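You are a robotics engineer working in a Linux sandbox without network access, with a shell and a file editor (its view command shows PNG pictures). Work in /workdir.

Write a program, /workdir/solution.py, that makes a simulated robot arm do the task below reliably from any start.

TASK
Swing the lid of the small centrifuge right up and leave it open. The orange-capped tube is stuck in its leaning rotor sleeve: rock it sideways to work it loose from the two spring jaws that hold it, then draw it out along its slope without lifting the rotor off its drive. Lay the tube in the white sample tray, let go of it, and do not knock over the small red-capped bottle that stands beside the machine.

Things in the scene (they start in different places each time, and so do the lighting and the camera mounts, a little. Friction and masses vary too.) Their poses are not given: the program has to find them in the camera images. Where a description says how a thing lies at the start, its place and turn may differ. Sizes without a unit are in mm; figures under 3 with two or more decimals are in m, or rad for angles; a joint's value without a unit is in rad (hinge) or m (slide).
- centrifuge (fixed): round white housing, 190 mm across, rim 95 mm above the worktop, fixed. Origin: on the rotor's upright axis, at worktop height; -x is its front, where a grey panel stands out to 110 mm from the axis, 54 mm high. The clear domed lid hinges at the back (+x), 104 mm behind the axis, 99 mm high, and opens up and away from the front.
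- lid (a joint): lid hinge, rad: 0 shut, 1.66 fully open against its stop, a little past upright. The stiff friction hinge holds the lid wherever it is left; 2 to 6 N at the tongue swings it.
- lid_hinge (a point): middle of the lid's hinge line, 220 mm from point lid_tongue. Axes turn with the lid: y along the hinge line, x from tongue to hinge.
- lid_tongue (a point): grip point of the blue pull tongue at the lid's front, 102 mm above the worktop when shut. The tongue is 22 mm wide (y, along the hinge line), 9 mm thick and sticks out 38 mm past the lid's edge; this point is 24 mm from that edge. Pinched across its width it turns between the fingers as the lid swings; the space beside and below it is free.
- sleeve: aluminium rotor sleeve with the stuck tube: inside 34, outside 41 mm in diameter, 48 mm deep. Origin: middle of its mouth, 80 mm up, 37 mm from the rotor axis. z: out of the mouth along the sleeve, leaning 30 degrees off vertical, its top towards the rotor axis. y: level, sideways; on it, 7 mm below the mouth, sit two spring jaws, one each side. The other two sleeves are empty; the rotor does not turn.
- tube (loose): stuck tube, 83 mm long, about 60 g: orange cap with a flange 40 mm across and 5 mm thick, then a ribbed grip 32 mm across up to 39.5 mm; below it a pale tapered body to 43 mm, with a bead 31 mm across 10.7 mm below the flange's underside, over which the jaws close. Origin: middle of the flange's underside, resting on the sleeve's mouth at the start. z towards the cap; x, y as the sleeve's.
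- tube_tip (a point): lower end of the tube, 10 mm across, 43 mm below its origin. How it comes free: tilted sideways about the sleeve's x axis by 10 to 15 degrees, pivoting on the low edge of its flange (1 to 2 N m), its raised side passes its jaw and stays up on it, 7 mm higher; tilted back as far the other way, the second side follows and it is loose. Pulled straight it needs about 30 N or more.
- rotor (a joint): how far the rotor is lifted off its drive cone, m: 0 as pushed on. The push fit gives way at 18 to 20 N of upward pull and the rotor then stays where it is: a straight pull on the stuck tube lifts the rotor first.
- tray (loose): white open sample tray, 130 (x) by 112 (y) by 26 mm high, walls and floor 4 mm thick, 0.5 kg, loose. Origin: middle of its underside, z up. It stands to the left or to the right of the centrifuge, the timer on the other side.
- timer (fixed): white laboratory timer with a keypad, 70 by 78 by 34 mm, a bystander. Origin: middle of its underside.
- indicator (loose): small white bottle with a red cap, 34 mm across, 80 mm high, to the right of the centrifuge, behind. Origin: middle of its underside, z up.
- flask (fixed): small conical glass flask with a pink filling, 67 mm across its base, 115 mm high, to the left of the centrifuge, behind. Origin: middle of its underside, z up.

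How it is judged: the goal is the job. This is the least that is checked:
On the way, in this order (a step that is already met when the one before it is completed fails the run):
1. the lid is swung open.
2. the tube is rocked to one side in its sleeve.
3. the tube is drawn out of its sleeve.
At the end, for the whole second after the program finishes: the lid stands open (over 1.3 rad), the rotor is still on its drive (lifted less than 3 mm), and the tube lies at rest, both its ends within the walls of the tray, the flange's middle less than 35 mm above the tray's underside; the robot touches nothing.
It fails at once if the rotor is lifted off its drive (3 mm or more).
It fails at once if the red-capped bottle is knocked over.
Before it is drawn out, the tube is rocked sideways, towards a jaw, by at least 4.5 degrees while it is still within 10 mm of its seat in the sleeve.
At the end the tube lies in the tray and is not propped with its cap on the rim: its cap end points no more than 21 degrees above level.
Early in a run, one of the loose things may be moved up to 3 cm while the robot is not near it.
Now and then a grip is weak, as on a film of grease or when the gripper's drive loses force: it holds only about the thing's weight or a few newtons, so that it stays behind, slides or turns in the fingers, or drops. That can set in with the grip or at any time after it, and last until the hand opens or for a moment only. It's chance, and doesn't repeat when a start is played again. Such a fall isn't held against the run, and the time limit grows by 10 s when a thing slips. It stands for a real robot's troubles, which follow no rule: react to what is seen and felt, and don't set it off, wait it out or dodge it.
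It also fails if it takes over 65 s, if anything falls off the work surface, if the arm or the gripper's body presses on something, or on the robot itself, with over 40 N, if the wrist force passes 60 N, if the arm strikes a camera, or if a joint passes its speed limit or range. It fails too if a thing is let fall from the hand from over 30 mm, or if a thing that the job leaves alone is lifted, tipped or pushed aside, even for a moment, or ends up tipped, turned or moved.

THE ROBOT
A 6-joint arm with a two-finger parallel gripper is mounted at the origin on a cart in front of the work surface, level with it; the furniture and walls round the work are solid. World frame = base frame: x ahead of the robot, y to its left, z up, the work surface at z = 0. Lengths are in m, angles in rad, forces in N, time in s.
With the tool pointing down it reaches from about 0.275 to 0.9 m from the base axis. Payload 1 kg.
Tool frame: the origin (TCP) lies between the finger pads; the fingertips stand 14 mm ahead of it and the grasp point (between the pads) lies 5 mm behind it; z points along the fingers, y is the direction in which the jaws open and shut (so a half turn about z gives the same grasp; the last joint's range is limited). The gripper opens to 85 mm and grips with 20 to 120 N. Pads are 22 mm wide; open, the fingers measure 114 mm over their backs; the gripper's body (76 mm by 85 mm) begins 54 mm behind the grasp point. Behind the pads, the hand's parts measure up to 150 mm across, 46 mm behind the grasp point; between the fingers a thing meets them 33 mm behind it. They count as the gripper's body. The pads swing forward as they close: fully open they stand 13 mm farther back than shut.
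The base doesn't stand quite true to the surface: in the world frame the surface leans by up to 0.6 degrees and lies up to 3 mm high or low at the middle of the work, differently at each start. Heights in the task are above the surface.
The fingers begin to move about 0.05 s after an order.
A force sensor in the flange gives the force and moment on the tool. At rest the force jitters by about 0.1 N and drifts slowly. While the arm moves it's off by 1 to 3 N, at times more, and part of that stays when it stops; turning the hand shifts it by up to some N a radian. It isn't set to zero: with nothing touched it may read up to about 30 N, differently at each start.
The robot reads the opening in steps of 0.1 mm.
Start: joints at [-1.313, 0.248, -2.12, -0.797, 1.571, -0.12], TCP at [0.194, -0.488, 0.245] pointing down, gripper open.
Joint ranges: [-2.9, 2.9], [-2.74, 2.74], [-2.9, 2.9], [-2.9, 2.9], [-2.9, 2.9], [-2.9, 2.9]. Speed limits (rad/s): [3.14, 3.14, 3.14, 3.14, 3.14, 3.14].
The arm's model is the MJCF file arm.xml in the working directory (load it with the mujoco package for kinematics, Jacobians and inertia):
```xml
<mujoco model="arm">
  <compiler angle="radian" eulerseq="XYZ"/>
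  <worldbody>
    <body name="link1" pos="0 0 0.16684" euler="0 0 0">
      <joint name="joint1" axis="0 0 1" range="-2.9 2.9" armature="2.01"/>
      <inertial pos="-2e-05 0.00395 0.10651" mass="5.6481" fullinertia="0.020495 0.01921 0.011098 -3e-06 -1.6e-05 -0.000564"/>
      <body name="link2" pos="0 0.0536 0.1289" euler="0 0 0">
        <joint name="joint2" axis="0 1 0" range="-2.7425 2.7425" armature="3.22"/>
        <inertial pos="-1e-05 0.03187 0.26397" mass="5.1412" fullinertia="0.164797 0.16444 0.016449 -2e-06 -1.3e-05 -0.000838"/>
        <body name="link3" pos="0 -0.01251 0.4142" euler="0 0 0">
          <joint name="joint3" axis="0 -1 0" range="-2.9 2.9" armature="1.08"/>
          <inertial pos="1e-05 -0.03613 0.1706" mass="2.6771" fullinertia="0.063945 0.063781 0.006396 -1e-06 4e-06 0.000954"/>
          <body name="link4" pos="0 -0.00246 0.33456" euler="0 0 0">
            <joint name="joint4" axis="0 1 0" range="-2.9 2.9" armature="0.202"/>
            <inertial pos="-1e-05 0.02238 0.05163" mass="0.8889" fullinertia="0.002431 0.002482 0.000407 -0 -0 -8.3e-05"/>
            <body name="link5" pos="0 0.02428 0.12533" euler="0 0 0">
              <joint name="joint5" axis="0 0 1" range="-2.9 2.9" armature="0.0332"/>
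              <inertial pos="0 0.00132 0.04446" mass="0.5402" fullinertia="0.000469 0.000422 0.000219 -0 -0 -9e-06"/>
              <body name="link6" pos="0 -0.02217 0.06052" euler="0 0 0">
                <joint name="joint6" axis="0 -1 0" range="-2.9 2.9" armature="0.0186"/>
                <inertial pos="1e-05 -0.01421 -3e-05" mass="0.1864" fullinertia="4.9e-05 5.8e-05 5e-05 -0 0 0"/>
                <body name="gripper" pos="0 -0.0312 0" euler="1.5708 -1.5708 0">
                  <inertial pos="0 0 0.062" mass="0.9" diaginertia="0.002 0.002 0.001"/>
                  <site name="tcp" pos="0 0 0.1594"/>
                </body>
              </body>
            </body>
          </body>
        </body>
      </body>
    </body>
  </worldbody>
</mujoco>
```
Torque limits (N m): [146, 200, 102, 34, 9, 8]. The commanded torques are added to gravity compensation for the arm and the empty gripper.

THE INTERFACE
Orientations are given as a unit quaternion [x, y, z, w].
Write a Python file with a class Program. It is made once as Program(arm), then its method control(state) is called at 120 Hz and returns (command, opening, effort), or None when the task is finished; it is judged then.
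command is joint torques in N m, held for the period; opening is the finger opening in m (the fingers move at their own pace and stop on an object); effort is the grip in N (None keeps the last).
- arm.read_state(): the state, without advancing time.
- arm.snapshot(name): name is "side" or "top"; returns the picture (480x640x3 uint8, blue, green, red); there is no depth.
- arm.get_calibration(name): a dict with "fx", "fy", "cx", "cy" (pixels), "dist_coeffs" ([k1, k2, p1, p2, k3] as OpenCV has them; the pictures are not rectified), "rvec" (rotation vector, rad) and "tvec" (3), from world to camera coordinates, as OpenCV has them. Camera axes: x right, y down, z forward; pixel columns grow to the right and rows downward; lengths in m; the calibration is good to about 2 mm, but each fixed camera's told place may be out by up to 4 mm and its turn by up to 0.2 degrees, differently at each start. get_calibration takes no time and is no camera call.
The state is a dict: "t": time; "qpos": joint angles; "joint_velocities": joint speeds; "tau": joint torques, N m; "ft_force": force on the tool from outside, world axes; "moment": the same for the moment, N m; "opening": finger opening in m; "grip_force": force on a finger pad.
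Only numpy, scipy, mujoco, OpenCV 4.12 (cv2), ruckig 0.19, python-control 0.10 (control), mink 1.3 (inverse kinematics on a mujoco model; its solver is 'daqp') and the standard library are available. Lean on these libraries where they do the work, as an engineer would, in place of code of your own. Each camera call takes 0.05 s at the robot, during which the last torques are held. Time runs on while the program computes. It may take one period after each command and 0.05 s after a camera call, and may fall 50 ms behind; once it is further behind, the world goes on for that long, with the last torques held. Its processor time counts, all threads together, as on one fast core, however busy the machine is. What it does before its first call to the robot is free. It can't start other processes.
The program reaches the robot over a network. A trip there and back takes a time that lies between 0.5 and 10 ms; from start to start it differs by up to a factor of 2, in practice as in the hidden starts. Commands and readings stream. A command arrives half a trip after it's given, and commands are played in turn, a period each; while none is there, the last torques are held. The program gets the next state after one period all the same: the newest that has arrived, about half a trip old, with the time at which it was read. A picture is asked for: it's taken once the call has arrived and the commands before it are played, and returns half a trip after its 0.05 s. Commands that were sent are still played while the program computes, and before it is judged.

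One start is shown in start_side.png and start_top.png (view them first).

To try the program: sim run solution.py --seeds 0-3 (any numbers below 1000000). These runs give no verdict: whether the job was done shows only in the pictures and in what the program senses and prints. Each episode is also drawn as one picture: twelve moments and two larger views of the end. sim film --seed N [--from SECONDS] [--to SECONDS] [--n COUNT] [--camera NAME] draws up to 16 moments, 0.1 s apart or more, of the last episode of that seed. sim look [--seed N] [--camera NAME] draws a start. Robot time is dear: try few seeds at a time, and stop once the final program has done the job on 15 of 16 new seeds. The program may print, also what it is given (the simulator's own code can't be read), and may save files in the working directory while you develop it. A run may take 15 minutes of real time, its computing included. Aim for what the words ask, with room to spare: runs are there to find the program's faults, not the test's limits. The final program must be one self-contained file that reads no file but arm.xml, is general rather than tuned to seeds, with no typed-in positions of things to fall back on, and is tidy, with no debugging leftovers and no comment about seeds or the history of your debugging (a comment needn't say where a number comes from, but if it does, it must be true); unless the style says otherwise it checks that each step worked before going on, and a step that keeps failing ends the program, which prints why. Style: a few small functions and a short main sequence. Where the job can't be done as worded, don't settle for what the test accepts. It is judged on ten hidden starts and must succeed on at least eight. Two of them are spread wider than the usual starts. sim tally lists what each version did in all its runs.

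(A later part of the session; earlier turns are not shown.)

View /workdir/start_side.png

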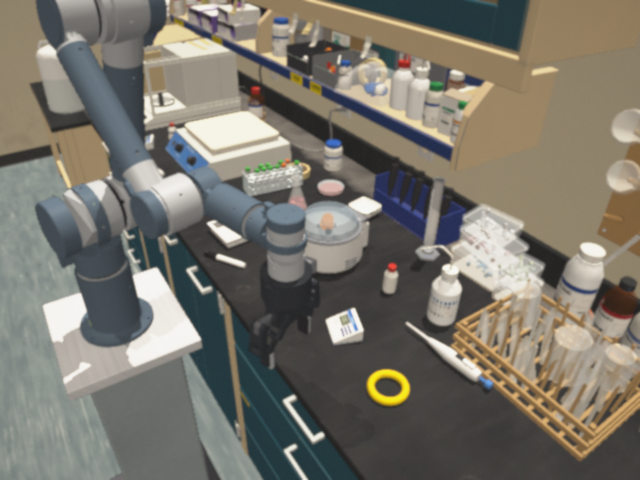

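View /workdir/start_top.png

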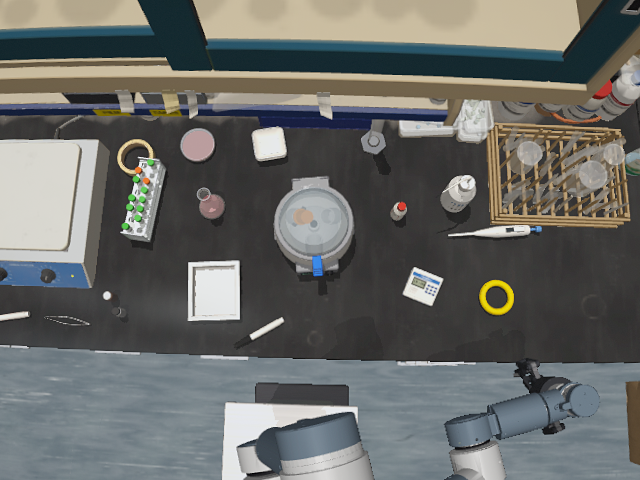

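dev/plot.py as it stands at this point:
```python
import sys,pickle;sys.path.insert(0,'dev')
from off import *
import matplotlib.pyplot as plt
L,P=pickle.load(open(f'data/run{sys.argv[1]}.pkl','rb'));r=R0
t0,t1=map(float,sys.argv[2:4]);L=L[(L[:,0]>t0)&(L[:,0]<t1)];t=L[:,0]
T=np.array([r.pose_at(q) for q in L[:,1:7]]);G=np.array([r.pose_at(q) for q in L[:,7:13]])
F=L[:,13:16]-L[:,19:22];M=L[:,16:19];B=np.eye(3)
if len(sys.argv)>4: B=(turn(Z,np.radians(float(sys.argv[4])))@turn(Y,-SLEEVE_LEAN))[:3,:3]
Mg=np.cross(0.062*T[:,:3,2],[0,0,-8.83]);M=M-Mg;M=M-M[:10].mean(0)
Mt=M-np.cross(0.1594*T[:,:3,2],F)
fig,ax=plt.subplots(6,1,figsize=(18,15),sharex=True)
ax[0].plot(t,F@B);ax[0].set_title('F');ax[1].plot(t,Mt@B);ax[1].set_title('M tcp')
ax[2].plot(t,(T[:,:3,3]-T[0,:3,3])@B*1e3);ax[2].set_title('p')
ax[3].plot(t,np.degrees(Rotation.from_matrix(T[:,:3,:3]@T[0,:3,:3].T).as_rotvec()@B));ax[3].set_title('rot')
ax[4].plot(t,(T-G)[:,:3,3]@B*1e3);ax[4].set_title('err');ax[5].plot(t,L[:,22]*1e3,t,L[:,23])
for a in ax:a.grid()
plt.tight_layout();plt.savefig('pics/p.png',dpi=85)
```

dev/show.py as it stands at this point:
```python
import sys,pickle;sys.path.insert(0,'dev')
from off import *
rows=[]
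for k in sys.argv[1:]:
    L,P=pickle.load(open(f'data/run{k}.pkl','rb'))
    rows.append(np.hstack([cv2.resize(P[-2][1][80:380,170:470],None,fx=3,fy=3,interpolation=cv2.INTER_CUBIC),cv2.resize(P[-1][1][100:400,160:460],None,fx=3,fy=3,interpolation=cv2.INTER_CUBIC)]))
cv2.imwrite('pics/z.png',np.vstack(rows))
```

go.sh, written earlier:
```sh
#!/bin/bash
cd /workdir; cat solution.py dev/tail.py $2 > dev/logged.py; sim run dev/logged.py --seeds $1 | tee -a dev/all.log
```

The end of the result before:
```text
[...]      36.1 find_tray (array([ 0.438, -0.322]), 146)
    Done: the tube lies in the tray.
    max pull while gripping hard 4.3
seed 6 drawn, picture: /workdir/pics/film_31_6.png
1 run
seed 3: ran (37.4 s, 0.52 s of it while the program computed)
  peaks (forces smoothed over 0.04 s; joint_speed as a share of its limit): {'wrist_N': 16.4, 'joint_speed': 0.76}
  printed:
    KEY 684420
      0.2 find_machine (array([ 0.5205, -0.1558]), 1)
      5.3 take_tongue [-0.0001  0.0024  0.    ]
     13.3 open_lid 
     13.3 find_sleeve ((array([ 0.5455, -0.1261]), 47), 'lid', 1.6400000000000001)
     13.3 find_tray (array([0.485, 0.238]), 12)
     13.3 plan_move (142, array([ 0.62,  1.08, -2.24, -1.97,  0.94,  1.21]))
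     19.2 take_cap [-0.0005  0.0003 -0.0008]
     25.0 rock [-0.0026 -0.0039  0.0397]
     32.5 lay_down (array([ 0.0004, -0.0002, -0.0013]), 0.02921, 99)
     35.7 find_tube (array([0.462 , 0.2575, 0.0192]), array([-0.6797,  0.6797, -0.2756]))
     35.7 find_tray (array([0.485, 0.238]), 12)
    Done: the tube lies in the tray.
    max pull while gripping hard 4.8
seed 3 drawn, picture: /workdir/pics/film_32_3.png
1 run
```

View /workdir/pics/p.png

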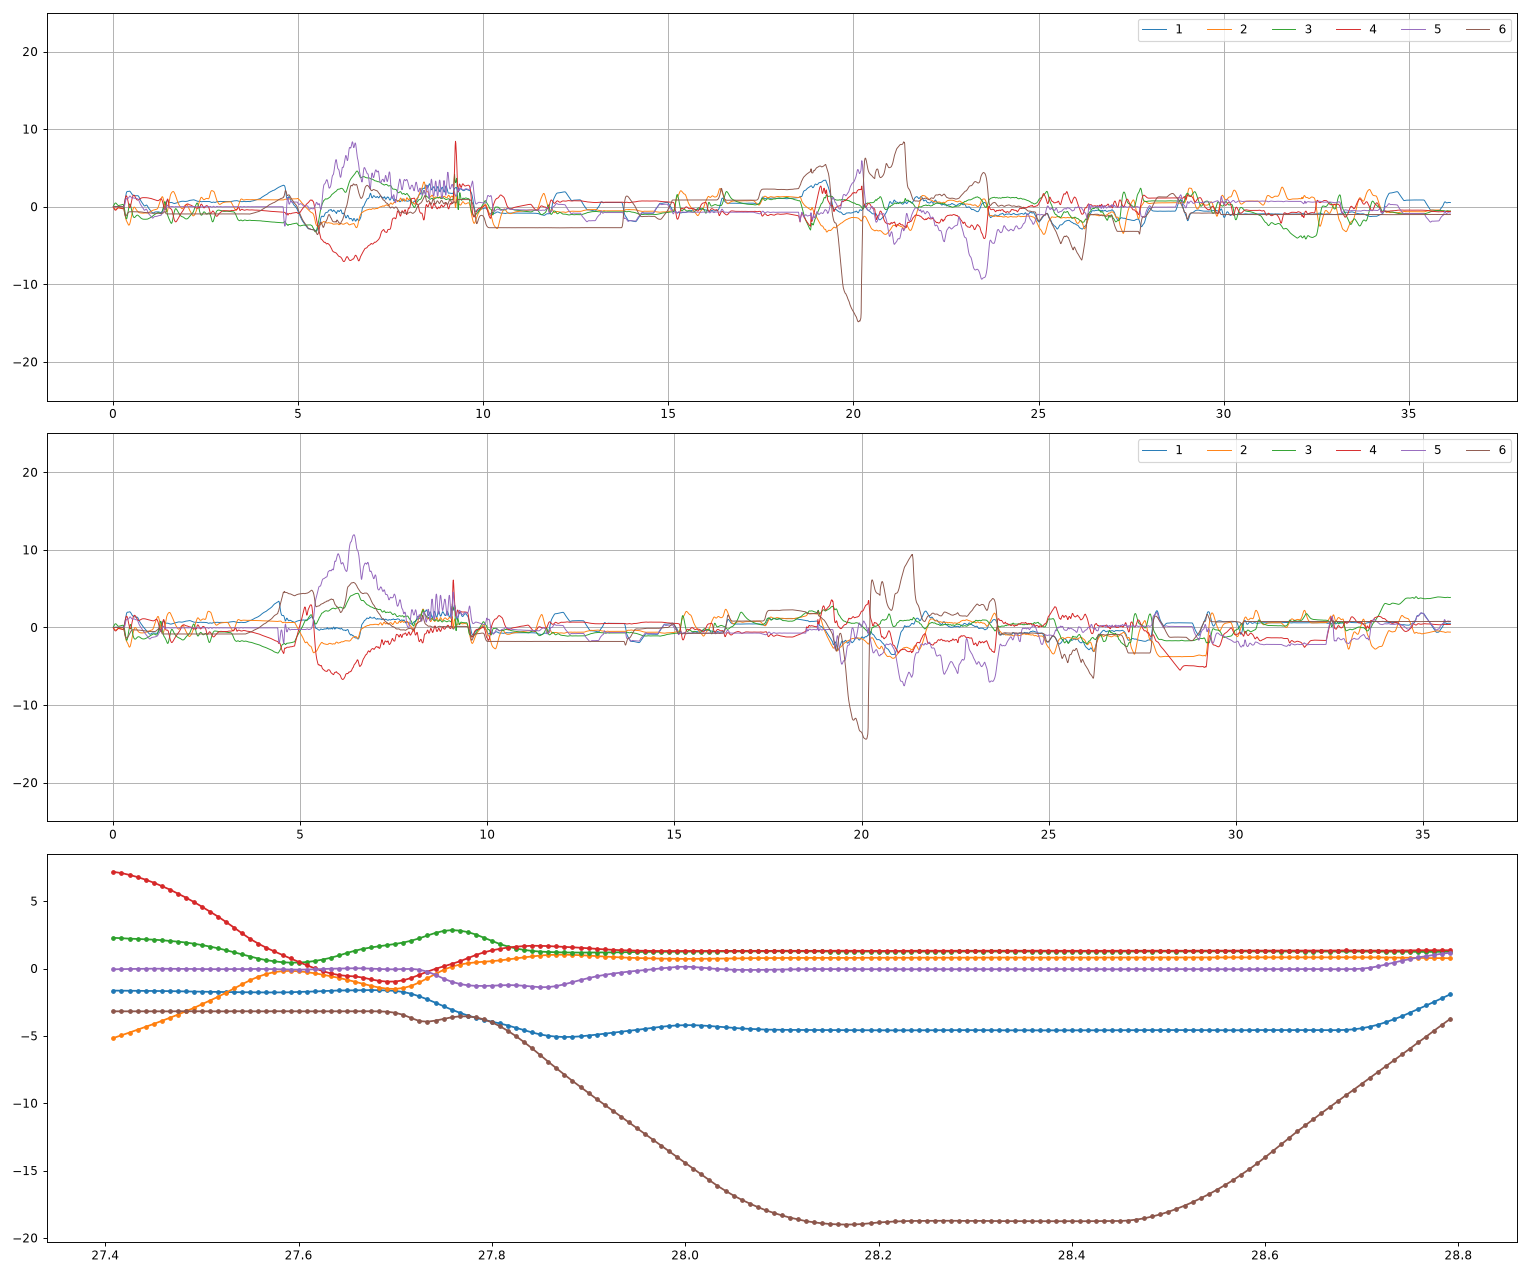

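```bash
cd /workdir; python dev/plot.py 684420 4 34; cat > dev/inject.py <<'E'

_P2=Program
_PLAN={762019:('lid','loose'),203344:('bench',),839765:('bowl',)}
class Program(_P2):
    def __init__(s,arm):
        _P2.__init__(s,arm); s.todo=list(_PLAN.get(s.key,())); s.until=0; s.p0=None
    def control(s,st):
        r=_P2.control(s,st)
        if r is None: return r
        R=s.robot; p=R.pose[:3,3]; w=s.todo[0] if s.todo else None; go=False
        if st['grip_force']>80 and s.p0 is None: s.p0=p.copy(); s.t0=st['t']
        if w=='lid': go=st['grip_force']>10 and p[2]>0.22
        elif s.p0 is not None and st['grip_force']>80:
            if w=='loose': go=st['t']>s.t0+6.3
            if w=='bench': go=abs(p[1]-s.p0[1])>0.15
            if w=='bowl': go=p[2]>0.175
        if go: print('INJECT',s.todo.pop(0),st['t'],p); s.until=st['t']+0.35
        return (r[0],0.06,r[2]) if st['t']<s.until else r
E
dev/go.sh 7-9 dev/inject.py
```

View /workdir/pics/p.png

```text
seed 7: ran (45.68 s, 0.46 s of it while the program computed)
  peaks (forces smoothed over 0.04 s; joint_speed as a share of its limit): {'wrist_N': 16.09, 'joint_speed': 0.76}
  printed:
    KEY 762019
      0.2 find_machine (array([0.5622, 0.0175]), -6)
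      5.5 take_tongue [-0.0001 -0.0006 -0.    ]
    INJECT lid 6.6167 [0.4809 0.0239 0.2204]
    The lid stayed at 0.60 rad.
     15.5 take_tongue [-0.0001 -0.0014 -0.    ]
     22.3 open_lid 
     22.3 find_sleeve ((array([0.5809, 0.0473]), 59), 'lid', 1.6600000000000001)
     22.3 find_tray (array([0.345, 0.233]), 156)
     22.3 plan_move (136, array([ 0.82,  1.02, -2.52, -1.96,  0.91,  1.59]))
     28.1 take_cap [-0.0013 -0.002   0.    ]
     33.9 rock [-0.0035 -0.0015  0.0393]
    INJECT loose 34.0 [0.5705 0.0271 0.1124]
     41.1 lay_down (array([ 0.0001, -0.0004,  0.0035]), 0.027686, 99)
     44.1 find_tube (array([0.3382, 0.2406, 0.0228]), array([-0.7618,  0.6393, -0.1045]))
     44.1 find_tray (array([0.345, 0.233]), 156)
    Done: the tube lies in the tray.
    max pull while gripping hard 6.6
seed 8: ran (24.37 s, 0.48 s of it while the program computed)
  peaks (forces smoothed over 0.04 s; joint_speed as a share of its limit): {'wrist_N': 13.89, 'joint_speed': 0.57}
  printed:
    KEY 203344
      0.2 find_machine (array([0.5504, 0.0429]), 7)
      5.5 take_tongue [-0.0001  0.001   0.    ]
     13.3 open_lid 
     13.3 find_sleeve ((array([0.5695, 0.0755]), 59), 'lid', 1.6600000000000001)
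     13.3 find_tray (array([0.48, 0.3 ]), 42)
     13.3 plan_move (102, array([ 0.69,  0.86, -1.84, -0.78,  0.99,  2.16]))
     19.0 take_cap [-0.0003  0.0013 -0.0012]
    At 19.4 s the grip gave way in rocking.
     22.7 find_tube (array([0.5842, 0.0733, 0.0197]), array([ 0.1719, -0.3686, -0.9135]))
     22.7 find_tray (array([0.48, 0.3 ]), 42)
    Stopped at 22.7 s: the tube stands on its cap, where the hand cannot grip it.
    max pull while gripping hard 2.6
seed 9: ran (42.98 s, 0.72 s of it while the program computed)
  peaks (forces smoothed over 0.04 s; joint_speed as a share of its limit): {'wrist_N': 14.23, 'joint_speed': 0.57}
  printed:
    KEY 839765
      0.2 find_machine (array([ 0.5926, -0.0281]), 6)
      5.5 take_tongue [ 0.0001 -0.0009 -0.    ]
     13.2 open_lid 
     13.2 find_sleeve ((array([0.6023, 0.0067]), 75), 'lid', 1.6600000000000001)
     13.2 find_tray (array([ 0.432, -0.262]), 160)
     13.2 plan_move (-170, array([-0.96,  1.24, -2.44, -2.43,  2.16, -1.04]))
    At 19.1 s the grip on the cap is not firm.
     22.5 find_tube (array([ 0.5998, -0.0031,  0.0971]), array([-0.1499, -0.4119,  0.8988]))
     22.5 find_tray (array([ 0.432, -0.262]), 160)
     22.5 plan_move (-170, array([-0.96,  1.24, -2.44, -2.43,  2.16, -1.04]))
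     28.4 take_cap [-0.0009 -0.0047  0.0007]
     34.1 rock [-0.0027 -0.0003  0.0401]
    INJECT bowl 36.5 [ 0.5862 -0.0441  0.1767]
    At 37.7 s the tube slipped out of the hand.
     41.4 find_tube (array([ 0.5921, -0.0853,  0.0204]), array([ 0.1022,  0.2193, -0.9703]))
     41.4 find_tray (array([ 0.432, -0.262]), 160)
    Stopped at 41.4 s: the tube stands on its cap, where the hand cannot grip it.
    max pull while gripping hard 4.1
seed 7 drawn, picture: /workdir/pics/film_35_7.png
seed 8 drawn, picture: /workdir/pics/film_35_8.png
seed 9 drawn, picture: /workdir/pics/film_35_9.png
3 run
Traceback (most recent call last):
  File "/workdir/dev/plot.py", line 14, in <module>
    ax[3].plot(t,np.degrees(Rotation.from_matrix(T[:,:3,:3]@T[0,:3,:3].T).as_rotvec()@B));ax[3].set_title('rot')
                            ^^^^^^^^
NameError: name 'Rotation' is not defined. Did you mean: 'solution'?
```

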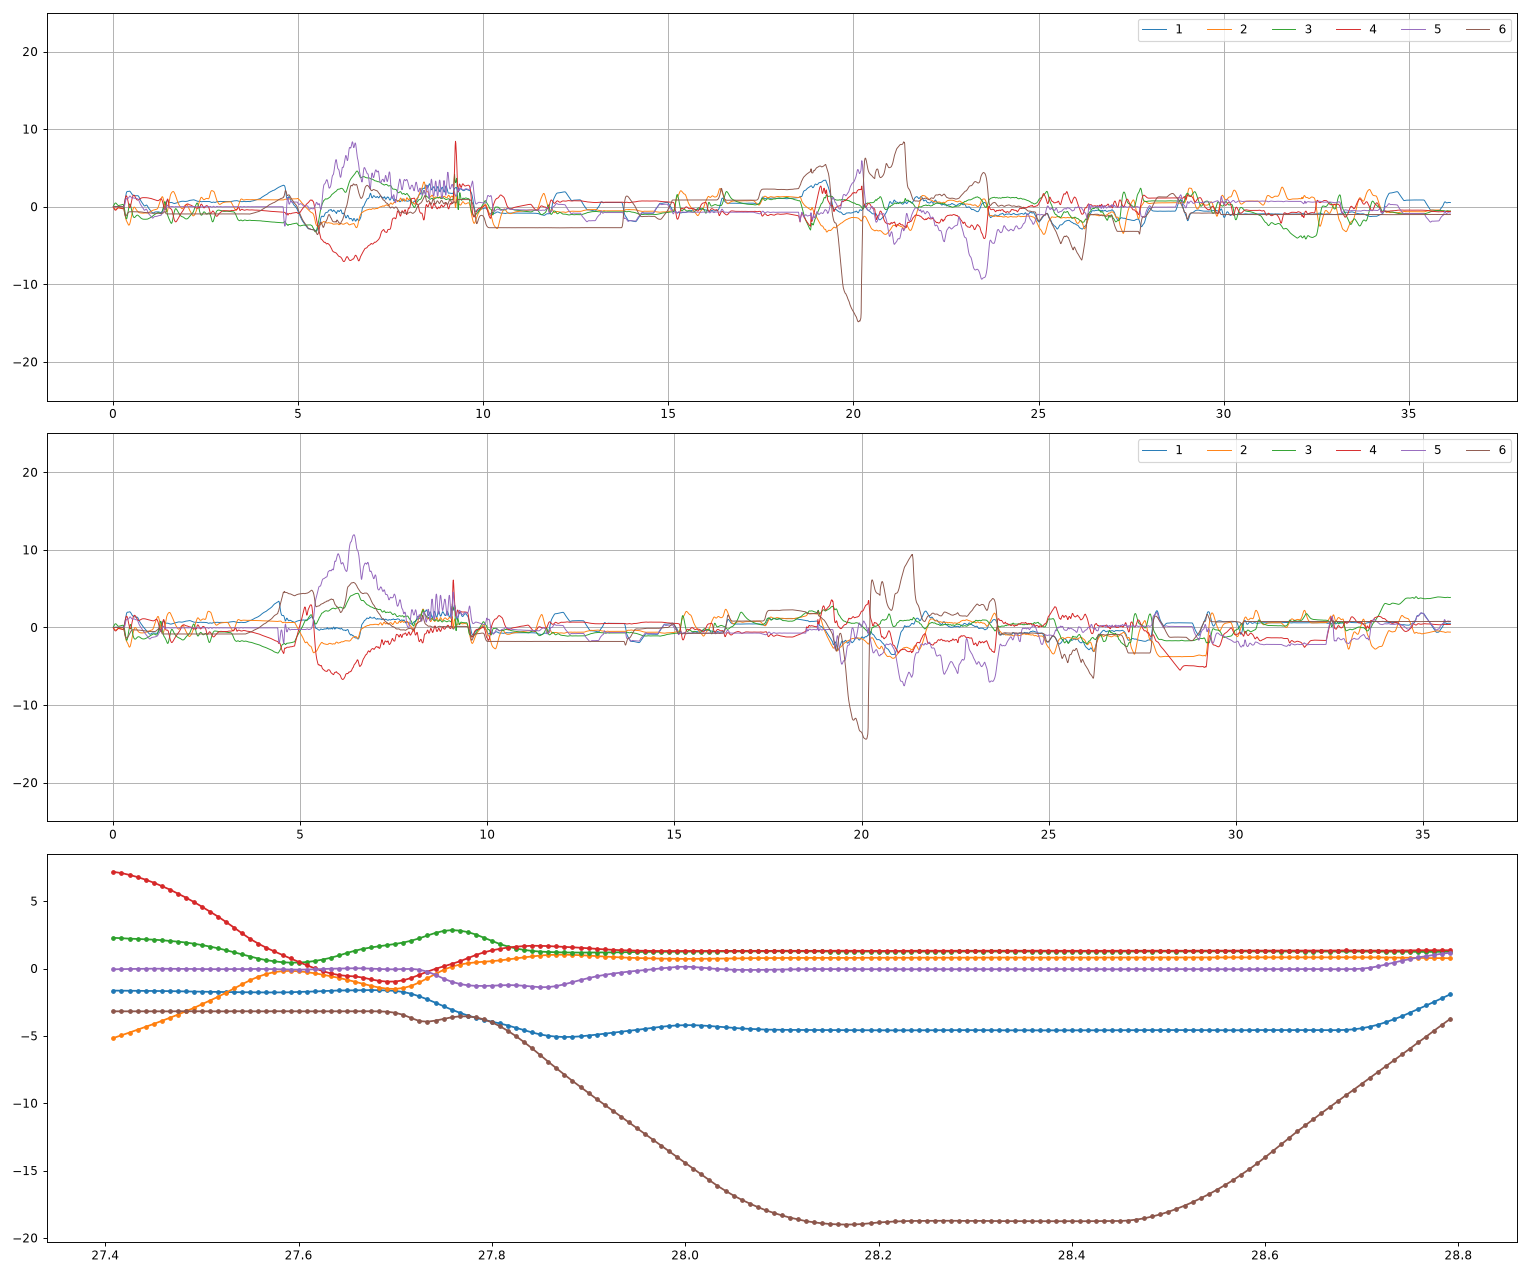

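```bash
cd /workdir; sed -i 's/^import matplotlib.*/&\nfrom scipy.spatial.transform import Rotation/' dev/plot.py; python dev/plot.py 684420 4 34; python dev/show.py 203344 839765
```

View /workdir/pics/z.png

View /workdir/pics/p.png

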